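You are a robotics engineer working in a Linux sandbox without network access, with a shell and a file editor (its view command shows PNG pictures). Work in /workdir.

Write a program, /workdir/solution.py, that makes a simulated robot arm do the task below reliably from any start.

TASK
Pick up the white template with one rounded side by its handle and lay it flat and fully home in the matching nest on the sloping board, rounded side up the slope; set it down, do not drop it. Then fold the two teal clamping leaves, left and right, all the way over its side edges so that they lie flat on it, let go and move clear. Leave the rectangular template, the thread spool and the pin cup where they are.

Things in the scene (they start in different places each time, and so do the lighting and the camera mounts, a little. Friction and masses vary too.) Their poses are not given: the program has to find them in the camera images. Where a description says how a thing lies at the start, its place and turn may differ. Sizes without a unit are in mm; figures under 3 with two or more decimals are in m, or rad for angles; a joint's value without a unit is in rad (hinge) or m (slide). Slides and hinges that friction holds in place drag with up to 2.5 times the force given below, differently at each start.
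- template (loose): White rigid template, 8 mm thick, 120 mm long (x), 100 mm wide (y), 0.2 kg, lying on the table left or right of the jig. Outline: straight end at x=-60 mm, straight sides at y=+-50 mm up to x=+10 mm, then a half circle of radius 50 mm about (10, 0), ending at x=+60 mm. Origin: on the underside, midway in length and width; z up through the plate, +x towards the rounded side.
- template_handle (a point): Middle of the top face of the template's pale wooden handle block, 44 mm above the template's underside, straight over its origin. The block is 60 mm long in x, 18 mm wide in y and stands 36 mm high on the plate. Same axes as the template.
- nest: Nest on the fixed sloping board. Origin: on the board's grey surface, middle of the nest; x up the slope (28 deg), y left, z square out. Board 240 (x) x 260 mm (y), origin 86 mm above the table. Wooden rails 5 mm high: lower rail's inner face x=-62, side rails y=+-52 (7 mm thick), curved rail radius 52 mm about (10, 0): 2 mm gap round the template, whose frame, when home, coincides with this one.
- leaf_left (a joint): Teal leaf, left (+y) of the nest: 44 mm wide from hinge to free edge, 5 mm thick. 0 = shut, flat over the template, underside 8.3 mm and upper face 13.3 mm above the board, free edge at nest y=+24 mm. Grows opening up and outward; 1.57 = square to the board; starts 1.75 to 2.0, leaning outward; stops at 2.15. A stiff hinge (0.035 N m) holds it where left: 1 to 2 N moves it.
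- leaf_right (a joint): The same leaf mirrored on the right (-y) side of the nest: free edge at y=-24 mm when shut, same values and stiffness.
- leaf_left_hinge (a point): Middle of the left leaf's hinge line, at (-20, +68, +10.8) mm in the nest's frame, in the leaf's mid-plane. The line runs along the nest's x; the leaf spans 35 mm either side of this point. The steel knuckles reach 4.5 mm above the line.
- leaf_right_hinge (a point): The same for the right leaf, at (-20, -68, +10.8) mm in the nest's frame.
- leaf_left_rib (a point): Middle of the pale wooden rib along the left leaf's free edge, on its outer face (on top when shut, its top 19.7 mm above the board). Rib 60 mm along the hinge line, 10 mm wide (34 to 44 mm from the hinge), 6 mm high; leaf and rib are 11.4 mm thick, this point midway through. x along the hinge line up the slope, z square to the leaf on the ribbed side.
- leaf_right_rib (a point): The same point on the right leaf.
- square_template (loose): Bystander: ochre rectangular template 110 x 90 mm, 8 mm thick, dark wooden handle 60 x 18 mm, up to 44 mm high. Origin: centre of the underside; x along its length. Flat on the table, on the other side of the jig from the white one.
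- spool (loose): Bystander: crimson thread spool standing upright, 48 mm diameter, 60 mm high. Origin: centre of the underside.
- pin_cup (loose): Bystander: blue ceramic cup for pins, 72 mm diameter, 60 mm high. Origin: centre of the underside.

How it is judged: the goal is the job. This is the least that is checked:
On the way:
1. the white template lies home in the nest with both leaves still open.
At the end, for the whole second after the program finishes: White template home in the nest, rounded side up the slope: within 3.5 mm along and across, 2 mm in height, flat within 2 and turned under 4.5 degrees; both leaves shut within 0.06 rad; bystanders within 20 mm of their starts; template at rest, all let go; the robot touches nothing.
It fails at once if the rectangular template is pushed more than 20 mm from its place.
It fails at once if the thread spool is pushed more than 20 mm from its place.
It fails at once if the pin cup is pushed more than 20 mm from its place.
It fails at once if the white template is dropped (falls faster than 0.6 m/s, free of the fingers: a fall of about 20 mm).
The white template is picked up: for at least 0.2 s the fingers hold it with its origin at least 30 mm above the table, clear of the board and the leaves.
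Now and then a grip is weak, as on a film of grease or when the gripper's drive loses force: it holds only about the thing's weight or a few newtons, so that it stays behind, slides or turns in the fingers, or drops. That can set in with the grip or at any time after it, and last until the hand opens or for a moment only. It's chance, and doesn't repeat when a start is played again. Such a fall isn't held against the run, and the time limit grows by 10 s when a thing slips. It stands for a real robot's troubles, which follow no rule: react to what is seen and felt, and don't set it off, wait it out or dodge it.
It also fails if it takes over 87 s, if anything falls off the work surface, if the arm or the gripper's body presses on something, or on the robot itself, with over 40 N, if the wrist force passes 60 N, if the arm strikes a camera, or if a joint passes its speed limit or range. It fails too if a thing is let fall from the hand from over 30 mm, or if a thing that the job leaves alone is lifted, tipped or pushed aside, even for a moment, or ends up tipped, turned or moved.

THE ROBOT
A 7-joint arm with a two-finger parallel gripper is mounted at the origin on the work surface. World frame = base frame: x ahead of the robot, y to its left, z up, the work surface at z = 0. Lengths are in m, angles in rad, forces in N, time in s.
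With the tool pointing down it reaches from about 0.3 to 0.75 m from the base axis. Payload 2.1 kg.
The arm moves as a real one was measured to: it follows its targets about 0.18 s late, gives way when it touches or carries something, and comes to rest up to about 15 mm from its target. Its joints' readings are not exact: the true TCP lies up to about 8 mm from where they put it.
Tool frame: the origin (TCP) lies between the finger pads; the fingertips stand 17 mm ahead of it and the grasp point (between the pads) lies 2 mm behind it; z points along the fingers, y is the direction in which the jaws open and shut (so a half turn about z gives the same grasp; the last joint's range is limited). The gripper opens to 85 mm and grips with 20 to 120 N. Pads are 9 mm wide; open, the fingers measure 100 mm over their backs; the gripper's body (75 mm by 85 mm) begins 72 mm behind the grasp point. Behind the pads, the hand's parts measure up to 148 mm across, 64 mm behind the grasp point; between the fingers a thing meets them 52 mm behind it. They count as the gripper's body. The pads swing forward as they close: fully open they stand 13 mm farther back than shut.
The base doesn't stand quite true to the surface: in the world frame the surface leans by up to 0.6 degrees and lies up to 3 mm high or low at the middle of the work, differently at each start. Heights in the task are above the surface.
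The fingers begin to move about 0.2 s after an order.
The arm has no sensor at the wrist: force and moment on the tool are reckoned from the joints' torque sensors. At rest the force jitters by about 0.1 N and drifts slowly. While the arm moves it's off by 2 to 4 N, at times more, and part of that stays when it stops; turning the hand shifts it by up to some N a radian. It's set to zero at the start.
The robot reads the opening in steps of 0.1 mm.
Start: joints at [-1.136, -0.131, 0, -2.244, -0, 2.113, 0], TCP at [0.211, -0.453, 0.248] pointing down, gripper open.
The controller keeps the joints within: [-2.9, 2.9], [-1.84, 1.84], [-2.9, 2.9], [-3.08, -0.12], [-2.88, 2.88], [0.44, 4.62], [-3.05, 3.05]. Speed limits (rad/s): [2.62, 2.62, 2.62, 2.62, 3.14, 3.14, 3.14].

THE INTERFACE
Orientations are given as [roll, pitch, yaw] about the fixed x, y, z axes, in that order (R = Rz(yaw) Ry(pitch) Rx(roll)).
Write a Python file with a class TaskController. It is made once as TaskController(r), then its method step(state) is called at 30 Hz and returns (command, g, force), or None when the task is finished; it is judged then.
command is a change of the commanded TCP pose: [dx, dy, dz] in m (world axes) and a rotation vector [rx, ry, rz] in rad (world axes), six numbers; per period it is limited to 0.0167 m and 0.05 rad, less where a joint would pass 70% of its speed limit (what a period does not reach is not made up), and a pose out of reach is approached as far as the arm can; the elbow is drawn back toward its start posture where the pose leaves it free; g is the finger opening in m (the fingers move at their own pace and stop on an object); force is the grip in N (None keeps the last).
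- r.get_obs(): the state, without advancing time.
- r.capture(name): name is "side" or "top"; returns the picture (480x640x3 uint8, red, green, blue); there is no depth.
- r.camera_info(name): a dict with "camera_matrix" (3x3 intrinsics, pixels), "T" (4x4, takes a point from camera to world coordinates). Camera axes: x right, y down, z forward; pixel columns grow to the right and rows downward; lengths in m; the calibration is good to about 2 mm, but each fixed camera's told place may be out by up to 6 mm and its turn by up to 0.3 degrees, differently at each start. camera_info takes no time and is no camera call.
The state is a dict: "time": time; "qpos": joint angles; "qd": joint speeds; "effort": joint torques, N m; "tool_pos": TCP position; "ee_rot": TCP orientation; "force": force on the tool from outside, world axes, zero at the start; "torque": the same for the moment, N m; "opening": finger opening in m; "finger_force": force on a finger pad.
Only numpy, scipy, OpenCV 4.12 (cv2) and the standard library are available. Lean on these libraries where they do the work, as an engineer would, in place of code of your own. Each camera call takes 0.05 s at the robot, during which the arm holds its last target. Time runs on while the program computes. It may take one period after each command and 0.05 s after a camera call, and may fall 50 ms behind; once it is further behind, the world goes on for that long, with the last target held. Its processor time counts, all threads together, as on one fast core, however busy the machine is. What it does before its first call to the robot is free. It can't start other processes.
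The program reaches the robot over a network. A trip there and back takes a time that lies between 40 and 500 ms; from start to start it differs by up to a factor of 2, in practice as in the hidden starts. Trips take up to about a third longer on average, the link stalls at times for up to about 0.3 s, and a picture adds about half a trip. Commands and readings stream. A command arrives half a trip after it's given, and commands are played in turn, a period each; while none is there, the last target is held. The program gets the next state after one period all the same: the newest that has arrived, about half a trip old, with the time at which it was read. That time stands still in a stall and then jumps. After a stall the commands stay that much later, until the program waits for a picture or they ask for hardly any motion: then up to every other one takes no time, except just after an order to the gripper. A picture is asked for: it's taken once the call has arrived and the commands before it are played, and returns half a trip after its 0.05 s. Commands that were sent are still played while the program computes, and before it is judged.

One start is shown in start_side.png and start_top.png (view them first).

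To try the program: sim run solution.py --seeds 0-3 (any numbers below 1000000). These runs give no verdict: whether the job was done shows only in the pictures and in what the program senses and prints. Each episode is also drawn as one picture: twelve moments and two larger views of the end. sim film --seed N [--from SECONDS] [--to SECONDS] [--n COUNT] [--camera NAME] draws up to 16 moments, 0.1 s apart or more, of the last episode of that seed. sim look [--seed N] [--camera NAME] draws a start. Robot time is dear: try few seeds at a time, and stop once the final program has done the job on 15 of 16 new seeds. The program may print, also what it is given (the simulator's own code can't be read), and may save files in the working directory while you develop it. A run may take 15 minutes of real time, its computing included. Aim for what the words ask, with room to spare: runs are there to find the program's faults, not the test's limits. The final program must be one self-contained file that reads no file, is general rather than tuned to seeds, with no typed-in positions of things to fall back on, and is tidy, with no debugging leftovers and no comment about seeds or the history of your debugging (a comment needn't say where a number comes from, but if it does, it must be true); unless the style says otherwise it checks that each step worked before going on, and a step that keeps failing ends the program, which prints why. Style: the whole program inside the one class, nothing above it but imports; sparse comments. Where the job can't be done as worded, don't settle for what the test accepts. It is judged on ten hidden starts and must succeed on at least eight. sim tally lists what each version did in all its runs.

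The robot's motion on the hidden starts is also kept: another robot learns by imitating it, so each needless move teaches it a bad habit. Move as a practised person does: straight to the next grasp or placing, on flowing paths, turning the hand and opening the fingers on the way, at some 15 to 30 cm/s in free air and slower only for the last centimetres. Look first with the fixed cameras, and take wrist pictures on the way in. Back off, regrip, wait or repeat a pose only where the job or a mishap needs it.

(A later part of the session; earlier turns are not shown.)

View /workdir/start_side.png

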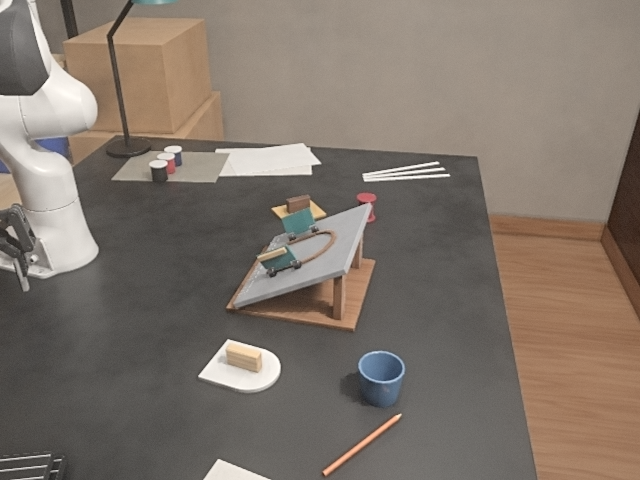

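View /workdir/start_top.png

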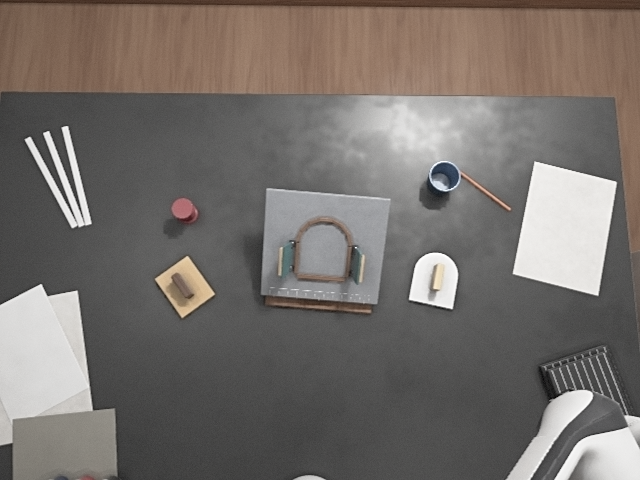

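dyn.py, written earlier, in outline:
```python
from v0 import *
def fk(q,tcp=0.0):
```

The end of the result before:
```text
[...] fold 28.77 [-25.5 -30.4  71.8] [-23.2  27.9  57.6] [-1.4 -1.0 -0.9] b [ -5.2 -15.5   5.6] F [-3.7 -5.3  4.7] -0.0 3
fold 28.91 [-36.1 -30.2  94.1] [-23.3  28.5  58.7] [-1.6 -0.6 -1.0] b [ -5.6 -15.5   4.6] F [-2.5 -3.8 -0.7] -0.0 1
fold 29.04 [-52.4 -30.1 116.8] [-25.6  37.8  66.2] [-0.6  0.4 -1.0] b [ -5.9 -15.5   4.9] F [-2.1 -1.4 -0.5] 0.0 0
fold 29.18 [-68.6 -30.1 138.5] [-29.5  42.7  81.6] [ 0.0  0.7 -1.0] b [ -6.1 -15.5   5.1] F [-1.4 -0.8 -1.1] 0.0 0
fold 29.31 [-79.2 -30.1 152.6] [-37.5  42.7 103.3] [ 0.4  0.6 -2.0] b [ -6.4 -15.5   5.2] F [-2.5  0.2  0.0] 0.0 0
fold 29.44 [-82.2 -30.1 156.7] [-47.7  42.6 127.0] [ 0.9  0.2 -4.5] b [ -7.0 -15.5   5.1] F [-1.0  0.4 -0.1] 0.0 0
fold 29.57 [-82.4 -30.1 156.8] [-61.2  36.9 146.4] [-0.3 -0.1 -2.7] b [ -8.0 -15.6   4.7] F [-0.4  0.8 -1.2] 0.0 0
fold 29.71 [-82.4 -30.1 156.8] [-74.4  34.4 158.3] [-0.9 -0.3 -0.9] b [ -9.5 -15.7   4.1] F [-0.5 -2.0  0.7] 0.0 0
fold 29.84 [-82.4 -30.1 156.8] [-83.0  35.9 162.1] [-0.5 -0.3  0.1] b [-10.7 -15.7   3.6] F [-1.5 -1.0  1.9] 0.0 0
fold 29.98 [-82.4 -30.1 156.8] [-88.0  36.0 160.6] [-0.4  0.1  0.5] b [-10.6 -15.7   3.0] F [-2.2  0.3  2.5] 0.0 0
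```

```bash
cd /workdir; python - <<'E'
from dyn import *
d=pickle.load(open('data/r6.pkl','rb'));L=d['log'];R=d['nest'][:3,:3]
for i,(tag,C,M,st,cmd,b) in enumerate(L):
    if i%3==0 and (6.3<st['time']<10.5 or 26.3<st['time']<27.5):
        J=fk(st['qpos'],.174)[1]
        print('%.2f'%st['time'],st['qpos'],st['qd'],np.linalg.svd(J)[1][-1].round(3),((cmd[:3,3]-C[:3,3])@R*1e3).round(),(np.degrees(Rot.from_matrix(cmd[:3,:3]@C[:3,:3].T).as_rotvec())@R).round(1))
E
```

View /workdir/pics/film_17_6.png

```text
6.40 [-0.39 -0.22  0.33 -2.7   0.35  2.94 -0.32] [ 0.3  -0.13  0.28 -0.29 -0.    0.42  0.46] 0.13 [-2. -5.  3.] [-0.6 -0.7 -0.3]
6.50 [-0.36 -0.23  0.36 -2.73  0.35  2.97 -0.28] [ 0.21 -0.1   0.24 -0.21 -0.    0.3   0.38] 0.121 [-2. -5.  2.] [-0.6 -0.7 -0.1]
6.60 [-0.35 -0.24  0.37 -2.75  0.35  3.   -0.25] [ 0.11 -0.08  0.11 -0.14  0.    0.16  0.2 ] 0.116 [-2. -5.  1.] [-0.5 -0.7 -0.2]
6.70 [-0.34 -0.25  0.38 -2.76  0.35  3.01 -0.23] [ 0.02 -0.04  0.   -0.06 -0.02  0.06  0.06] 0.114 [-1. -5.  0.] [-0.4 -0.8 -0.3]
7.22 [-0.34 -0.25  0.37 -2.76  0.33  3.02 -0.22] [ 0. -0. -0. -0. -0. -0.  0.] 0.113 [-1. -4. -1.] [-0.3 -0.7 -0.3]
7.32 [-0.34 -0.25  0.37 -2.76  0.33  3.02 -0.22] [ 0.02  0.   -0.01  0.   -0.01 -0.    0.01] 0.113 [ 1. -4. -0.] [-0.3 -0.8 -0.3]
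7.42 [-0.33 -0.25  0.36 -2.76  0.33  3.02 -0.21] [ 0.05 -0.   -0.06 -0.   -0.07  0.01  0.05] 0.113 [ 5. -2.  0.] [-0.1 -0.9 -0.4]
7.52 [-0.33 -0.25  0.36 -2.76  0.32  3.02 -0.21] [ 0.05  0.   -0.06 -0.01 -0.1   0.05  0.08] 0.113 [ 8. -1.  1.] [ 0.  -1.  -0.4]
7.62 [-0.32 -0.25  0.35 -2.76  0.31  3.03 -0.2 ] [ 0.04  0.09 -0.05 -0.   -0.13  0.16  0.1 ] 0.11 [ 8. -0.  1.] [ 0.1 -1.  -0.4]
7.72 [-0.32 -0.23  0.35 -2.76  0.29  3.05 -0.19] [-0.    0.23 -0.01 -0.   -0.18  0.3   0.13] 0.102 [8. 0. 1.] [ 0.1 -1.1 -0.4]
7.82 [-0.32 -0.2   0.35 -2.76  0.27  3.09 -0.17] [ 0.    0.35  0.    0.   -0.25  0.39  0.19] 0.088 [ 8. -0.  0.] [ 0.1 -1.1 -0.5]
7.92 [-0.32 -0.17  0.35 -2.76  0.24  3.12 -0.15] [-0.05  0.38  0.01 -0.   -0.36  0.37  0.25] 0.07 [ 8. -1.  0.] [ 0.  -1.  -0.5]
8.02 [-0.34 -0.13  0.36 -2.76  0.2   3.16 -0.12] [-0.31  0.35  0.2   0.03 -0.51  0.29  0.36] 0.053 [ 8. -1. -0.] [ 0.1 -1.1 -0.5]
8.12 [-0.39 -0.1   0.39 -2.76  0.13  3.18 -0.07] [-0.82  0.3   0.62  0.07 -0.92  0.22  0.68] 0.038 [ 9. -0. -0.] [ 0.2 -1.1 -0.6]
8.22 [-0.5  -0.07  0.48 -2.75  0.02  3.2   0.02] [-1.37  0.23  1.09  0.09 -1.32  0.14  1.  ] 0.024 [9. 0. 0.] [ 0.4 -1.1 -0.6]
8.32 [-0.66 -0.05  0.61 -2.74 -0.12  3.21  0.12] [-1.63  0.15  1.35  0.1  -1.33  0.06  1.04] 0.014 [9. 1. 1.] [ 0.6 -1.1 -0.7]
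8.42 [-0.83 -0.04  0.75 -2.73 -0.23  3.22  0.21] [-1.74  0.08  1.56  0.09 -0.84  0.02  0.7 ] 0.009 [9. 2. 1.] [ 0.8 -1.1 -0.7]
8.52 [-1.   -0.03  0.92 -2.72 -0.28  3.22  0.25] [-1.75  0.03  1.72  0.04 -0.14  0.02  0.18] 0.007 [8. 2. 2.] [ 0.9 -1.  -0.7]
8.62 [-1.18 -0.03  1.09 -2.72 -0.28  3.22  0.26] [-1.73 -0.01  1.77  0.02  0.14  0.03  0.  ] 0.006 [7. 2. 2.] [ 0.9 -0.7 -0.7]
8.72 [-1.35 -0.03  1.27 -2.72 -0.24  3.22  0.25] [-1.66 -0.    1.8   0.02  0.61  0.01 -0.32] 0.005 [7. 2. 3.] [ 0.8 -0.4 -0.8]
8.82 [-1.5  -0.03  1.44 -2.71 -0.17  3.22  0.2 ] [-1.31 -0.    1.47  0.04  0.66 -0.   -0.45] 0.006 [7. 1. 4.] [ 0.9 -0.5 -0.4]
8.92 [-1.58 -0.03  1.54 -2.71 -0.12  3.22  0.17] [-0.31 -0.    0.37  0.05  0.23  0.   -0.18] 0.006 [ 6. -2.  5.] [ 0.2 -0.9  0.2]
9.02 [-1.58 -0.03  1.54 -2.71 -0.12  3.22  0.16] [ 0.26  0.   -0.3   0.05  0.   -0.   -0.04] 0.006 [ 4. -5.  5.] [-0.8 -1.3  0.6]
9.12 [-1.58 -0.03  1.52 -2.7  -0.12  3.22  0.16] [-0.19  0.    0.17  0.03 -0.01 -0.   -0.07] 0.006 [ 1. -6.  5.] [-1.1 -1.2  0.6]
9.22 [-1.63 -0.03  1.58 -2.7  -0.12  3.23  0.15] [-0.75 -0.    0.75 -0.   -0.    0.14 -0.05] 0.006 [ 1. -6.  4.] [-1.  -1.2  0.6]
9.32 [-1.71 -0.03  1.66 -2.7  -0.12  3.25  0.15] [-0.99 -0.01  0.99 -0.06 -0.    0.31  0.  ] 0.006 [ 1. -6.  4.] [-1.  -1.2  0.6]
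9.42 [-1.82 -0.03  1.77 -2.71 -0.12  3.29  0.15] [-1.1  -0.07  1.05 -0.13 -0.15  0.42  0.  ] 0.006 [ 1. -5.  3.] [-1.  -1.2  0.4]
9.52 [-1.92 -0.04  1.86 -2.73 -0.15  3.33  0.16] [-0.94 -0.13  0.79 -0.14 -0.46  0.46  0.3 ] 0.009 [ 1. -4.  3.] [-0.8 -1.2  0. ]
9.62 [-2.   -0.06  1.92 -2.74 -0.2   3.38  0.2 ] [-0.65 -0.2   0.49 -0.13 -0.55  0.46  0.46] 0.014 [ 1. -3.  2.] [-0.6 -1.1 -0.4]
9.72 [-2.06 -0.08  1.96 -2.75 -0.25  3.42  0.25] [-0.39 -0.24  0.28 -0.1  -0.45  0.39  0.49] 0.02 [ 3. -3.  3.] [-0.5 -1.2 -0.3]
9.82 [-2.09 -0.11  1.98 -2.76 -0.3   3.46  0.3 ] [-0.21 -0.23  0.15 -0.05 -0.38  0.27  0.47] 0.026 [ 6. -3.  3.] [-0.7 -1.3 -0.2]
9.92 [-2.1  -0.13  1.99 -2.76 -0.33  3.48  0.34] [-0.08 -0.2   0.03  0.   -0.33  0.14  0.39] 0.031 [ 9. -2.  2.] [-0.8 -1.3 -0.2]
10.02 [-2.1  -0.14  1.99 -2.76 -0.36  3.49  0.38] [-0.02 -0.12  0.   -0.   -0.24  0.07  0.29] 0.034 [ 9. -2.  2.] [-0.7 -1.3 -0.2]
10.12 [-2.11 -0.15  1.99 -2.76 -0.38  3.49  0.4 ] [-0.   -0.07 -0.01  0.01 -0.2   0.04  0.23] 0.036 [ 9. -3.  2.] [-0.7 -1.3 -0.2]
10.22 [-2.11 -0.16  1.99 -2.76 -0.4   3.49  0.42] [ 0.   -0.05 -0.04  0.02 -0.21  0.02  0.21] 0.037 [ 9. -4.  2.] [-0.7 -1.3 -0.2]
10.32 [-2.11 -0.16  1.98 -2.76 -0.42  3.5   0.44] [-0.03 -0.05 -0.02  0.03 -0.22  0.03  0.21] 0.038 [ 9. -4.  2.] [-0.7 -1.3 -0.2]
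10.42 [-2.11 -0.17  1.98 -2.75 -0.45  3.5   0.46] [-0.08 -0.08 -0.    0.04 -0.25  0.05  0.23] 0.04 [ 9. -3.  2.] [-0.6 -1.3 -0.2]
26.34 [-0.43  0.05  0.35 -2.47 -2.11  3.16  2.1 ] [ 0.   -0.19 -0.16 -0.12  0.59  0.2  -0.66] 0.044 [  2. -12.  22.] [ 0.1  1.2 -1.7]
26.44 [-0.43  0.03  0.33 -2.48 -2.09  3.18  2.06] [ 0.02 -0.26 -0.37 -0.05 -0.06  0.21 -0.04] 0.038 [  4. -12.  21.] [ 0.1  1.1 -1.6]
26.54 [-0.42  0.    0.28 -2.48 -2.14  3.2   2.08] [ 0.12 -0.24 -0.6   0.02 -1.08  0.24  0.65] 0.032 [  3. -12.  19.] [ 0.2  1.3 -1.6]
26.64 [-0.4  -0.01  0.22 -2.47 -2.3   3.23  2.2 ] [ 0.36 -0.13 -0.67  0.16 -1.86  0.26  1.55] 0.025 [  2. -11.  16.] [ 0.4  1.7 -1.5]
26.74 [-0.34 -0.02  0.14 -2.45 -2.49  3.25  2.36] [ 0.87 -0.04 -0.87  0.2  -1.88  0.15  1.78] 0.019 [  1. -10.  14.] [ 0.5  2.  -1.5]
26.84 [-0.23 -0.02  0.04 -2.44 -2.67  3.26  2.54] [ 1.41  0.   -1.22  0.17 -1.51  0.05  1.72] 0.014 [ 1. -9. 14.] [ 0.4  2.1 -1.5]
26.94 [-0.07 -0.02 -0.1  -2.42 -2.78  3.26  2.67] [ 1.67  0.   -1.51  0.11 -0.76  0.02  0.94] 0.012 [  1. -10.  13.] [ 0.2  2.2 -1.5]
27.04 [ 0.1  -0.02 -0.26 -2.41 -2.83  3.26  2.73] [ 1.7   0.   -1.69  0.07 -0.26  0.02  0.33] 0.011 [  2. -11.  13.] [-0.   1.9 -1.5]
27.14 [ 0.27 -0.02 -0.44 -2.41 -2.84  3.26  2.75] [ 1.7  -0.   -1.79  0.03 -0.07  0.    0.05] 0.009 [  3. -12.  13.] [-0.3  1.6 -1.5]
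27.24 [ 0.44 -0.02 -0.61 -2.41 -2.85  3.26  2.75] [ 1.62 -0.   -1.71 -0.   -0.02  0.   -0.  ] 0.008 [  3. -13.  13.] [-0.4  1.7 -1.5]
27.34 [ 0.53 -0.02 -0.72 -2.41 -2.85  3.26  2.75] [ 0.18  0.04 -0.16  0.   -0.01 -0.06  0.05] 0.007 [ -1. -16.  14.] [-0.3  1.7 -1.2]
27.44 [ 0.51 -0.01 -0.68 -2.41 -2.85  3.25  2.76] [-0.6   0.09  0.71 -0.   -0.   -0.1   0.05] 0.008 [ -4. -16.  17.] [ 0.2  1.4 -1.1]
```

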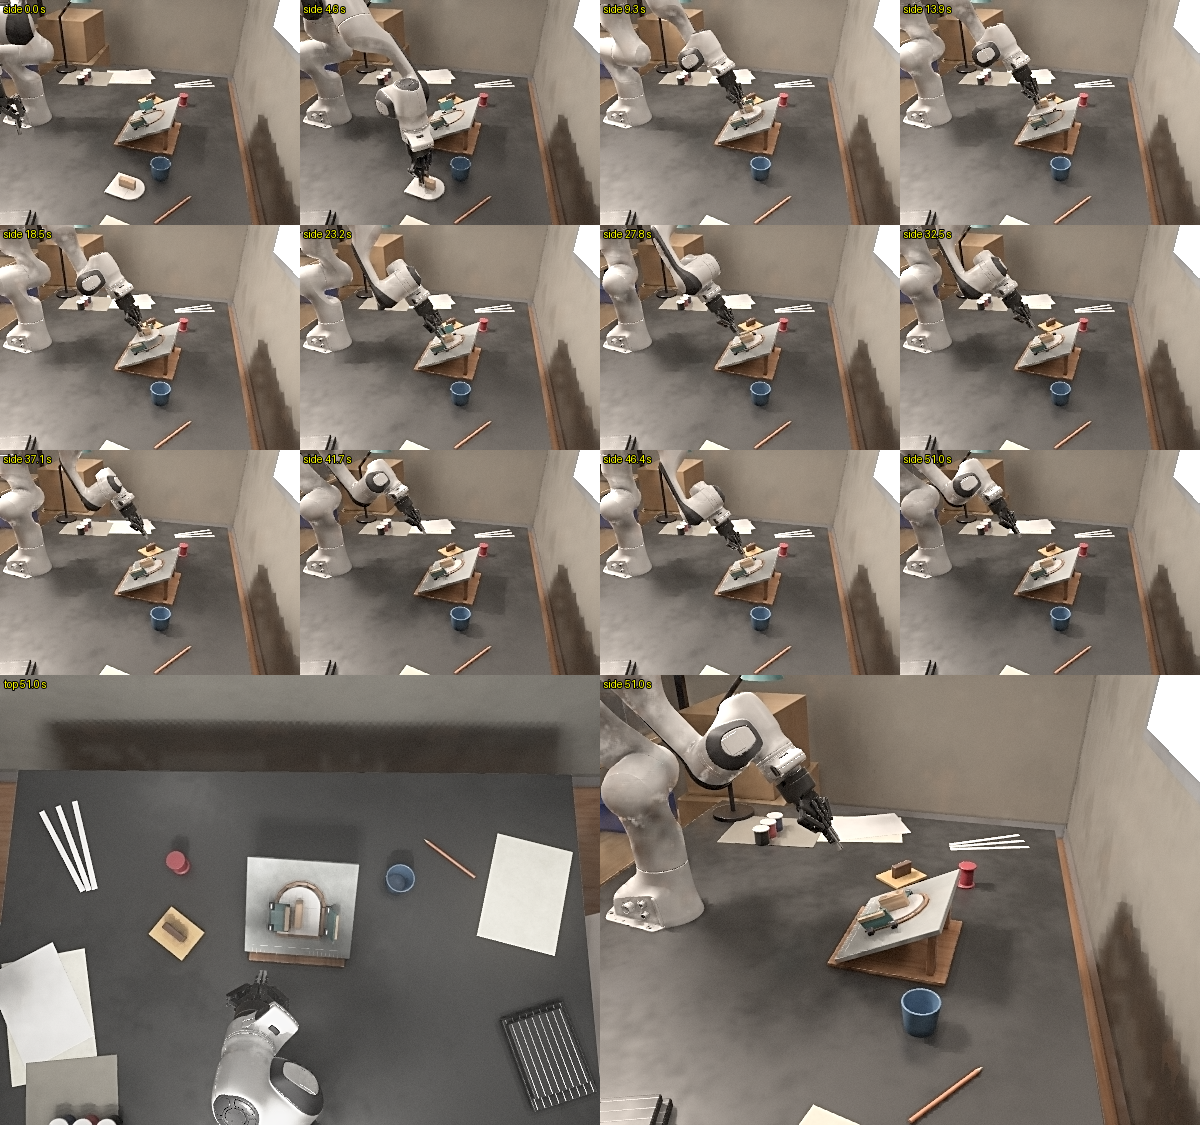

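```bash
cd /workdir; python - <<'E'
from dyn import *
def ik(T):
    q=np.array([0,0,0,-2.4,0,2.7,0.])
    for i in range(40):
        M,J,_=fk(q,.1744);e=np.r_[T[:3,3]-M[:3,3],Rot.from_matrix(T[:3,:3]@M[:3,:3].T).as_rotvec()]
        q+=np.linalg.pinv(J,1e-3)@e*.7
    return q,np.linalg.svd(J)[1][-1]
for x in (.50,.53,.56,.59,.62,.65,.68):
    N=nestT(x,0,0);row=[]
    for tilt in (8,12,16,20,24,28):
        r=[ik(N@pose((dx,0,z),(0,np.radians(28-tilt),0))@pose(rv=(np.pi,0,0))) for dx,z in((0,.036),(-.02,.036),(-.02,.065),(-.02,.095),(0,.12))]
        row.append('%.3f(q6 %.2f)'%(min(a[1] for a in r),r[1][0][5]))
    print(x,*row)
E
```

```text
0.5 0.212(q6 2.71) 0.181(q6 2.82) 0.134(q6 2.93) 0.087(q6 3.05) 0.045(q6 3.18) 0.027(q6 3.31)
0.53 0.222(q6 2.69) 0.183(q6 2.80) 0.135(q6 2.92) 0.085(q6 3.03) 0.035(q6 3.16) 0.003(q6 3.29)
0.56 0.219(q6 2.67) 0.192(q6 2.78) 0.145(q6 2.89) 0.095(q6 3.01) 0.047(q6 3.13) 0.020(q6 3.26)
0.59 0.212(q6 2.64) 0.206(q6 2.75) 0.160(q6 2.86) 0.113(q6 2.98) 0.070(q6 3.10) 0.033(q6 3.23)
0.62 0.203(q6 2.60) 0.209(q6 2.71) 0.179(q6 2.83) 0.135(q6 2.95) 0.094(q6 3.07) 0.052(q6 3.19)
0.65 0.193(q6 2.56) 0.200(q6 2.68) 0.200(q6 2.79) 0.157(q6 2.91) 0.115(q6 3.03) 0.076(q6 3.16)
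0.68 0.181(q6 2.52) 0.190(q6 2.64) 0.197(q6 2.75) 0.179(q6 2.87) 0.137(q6 2.99) 0.097(q6 3.11)
```

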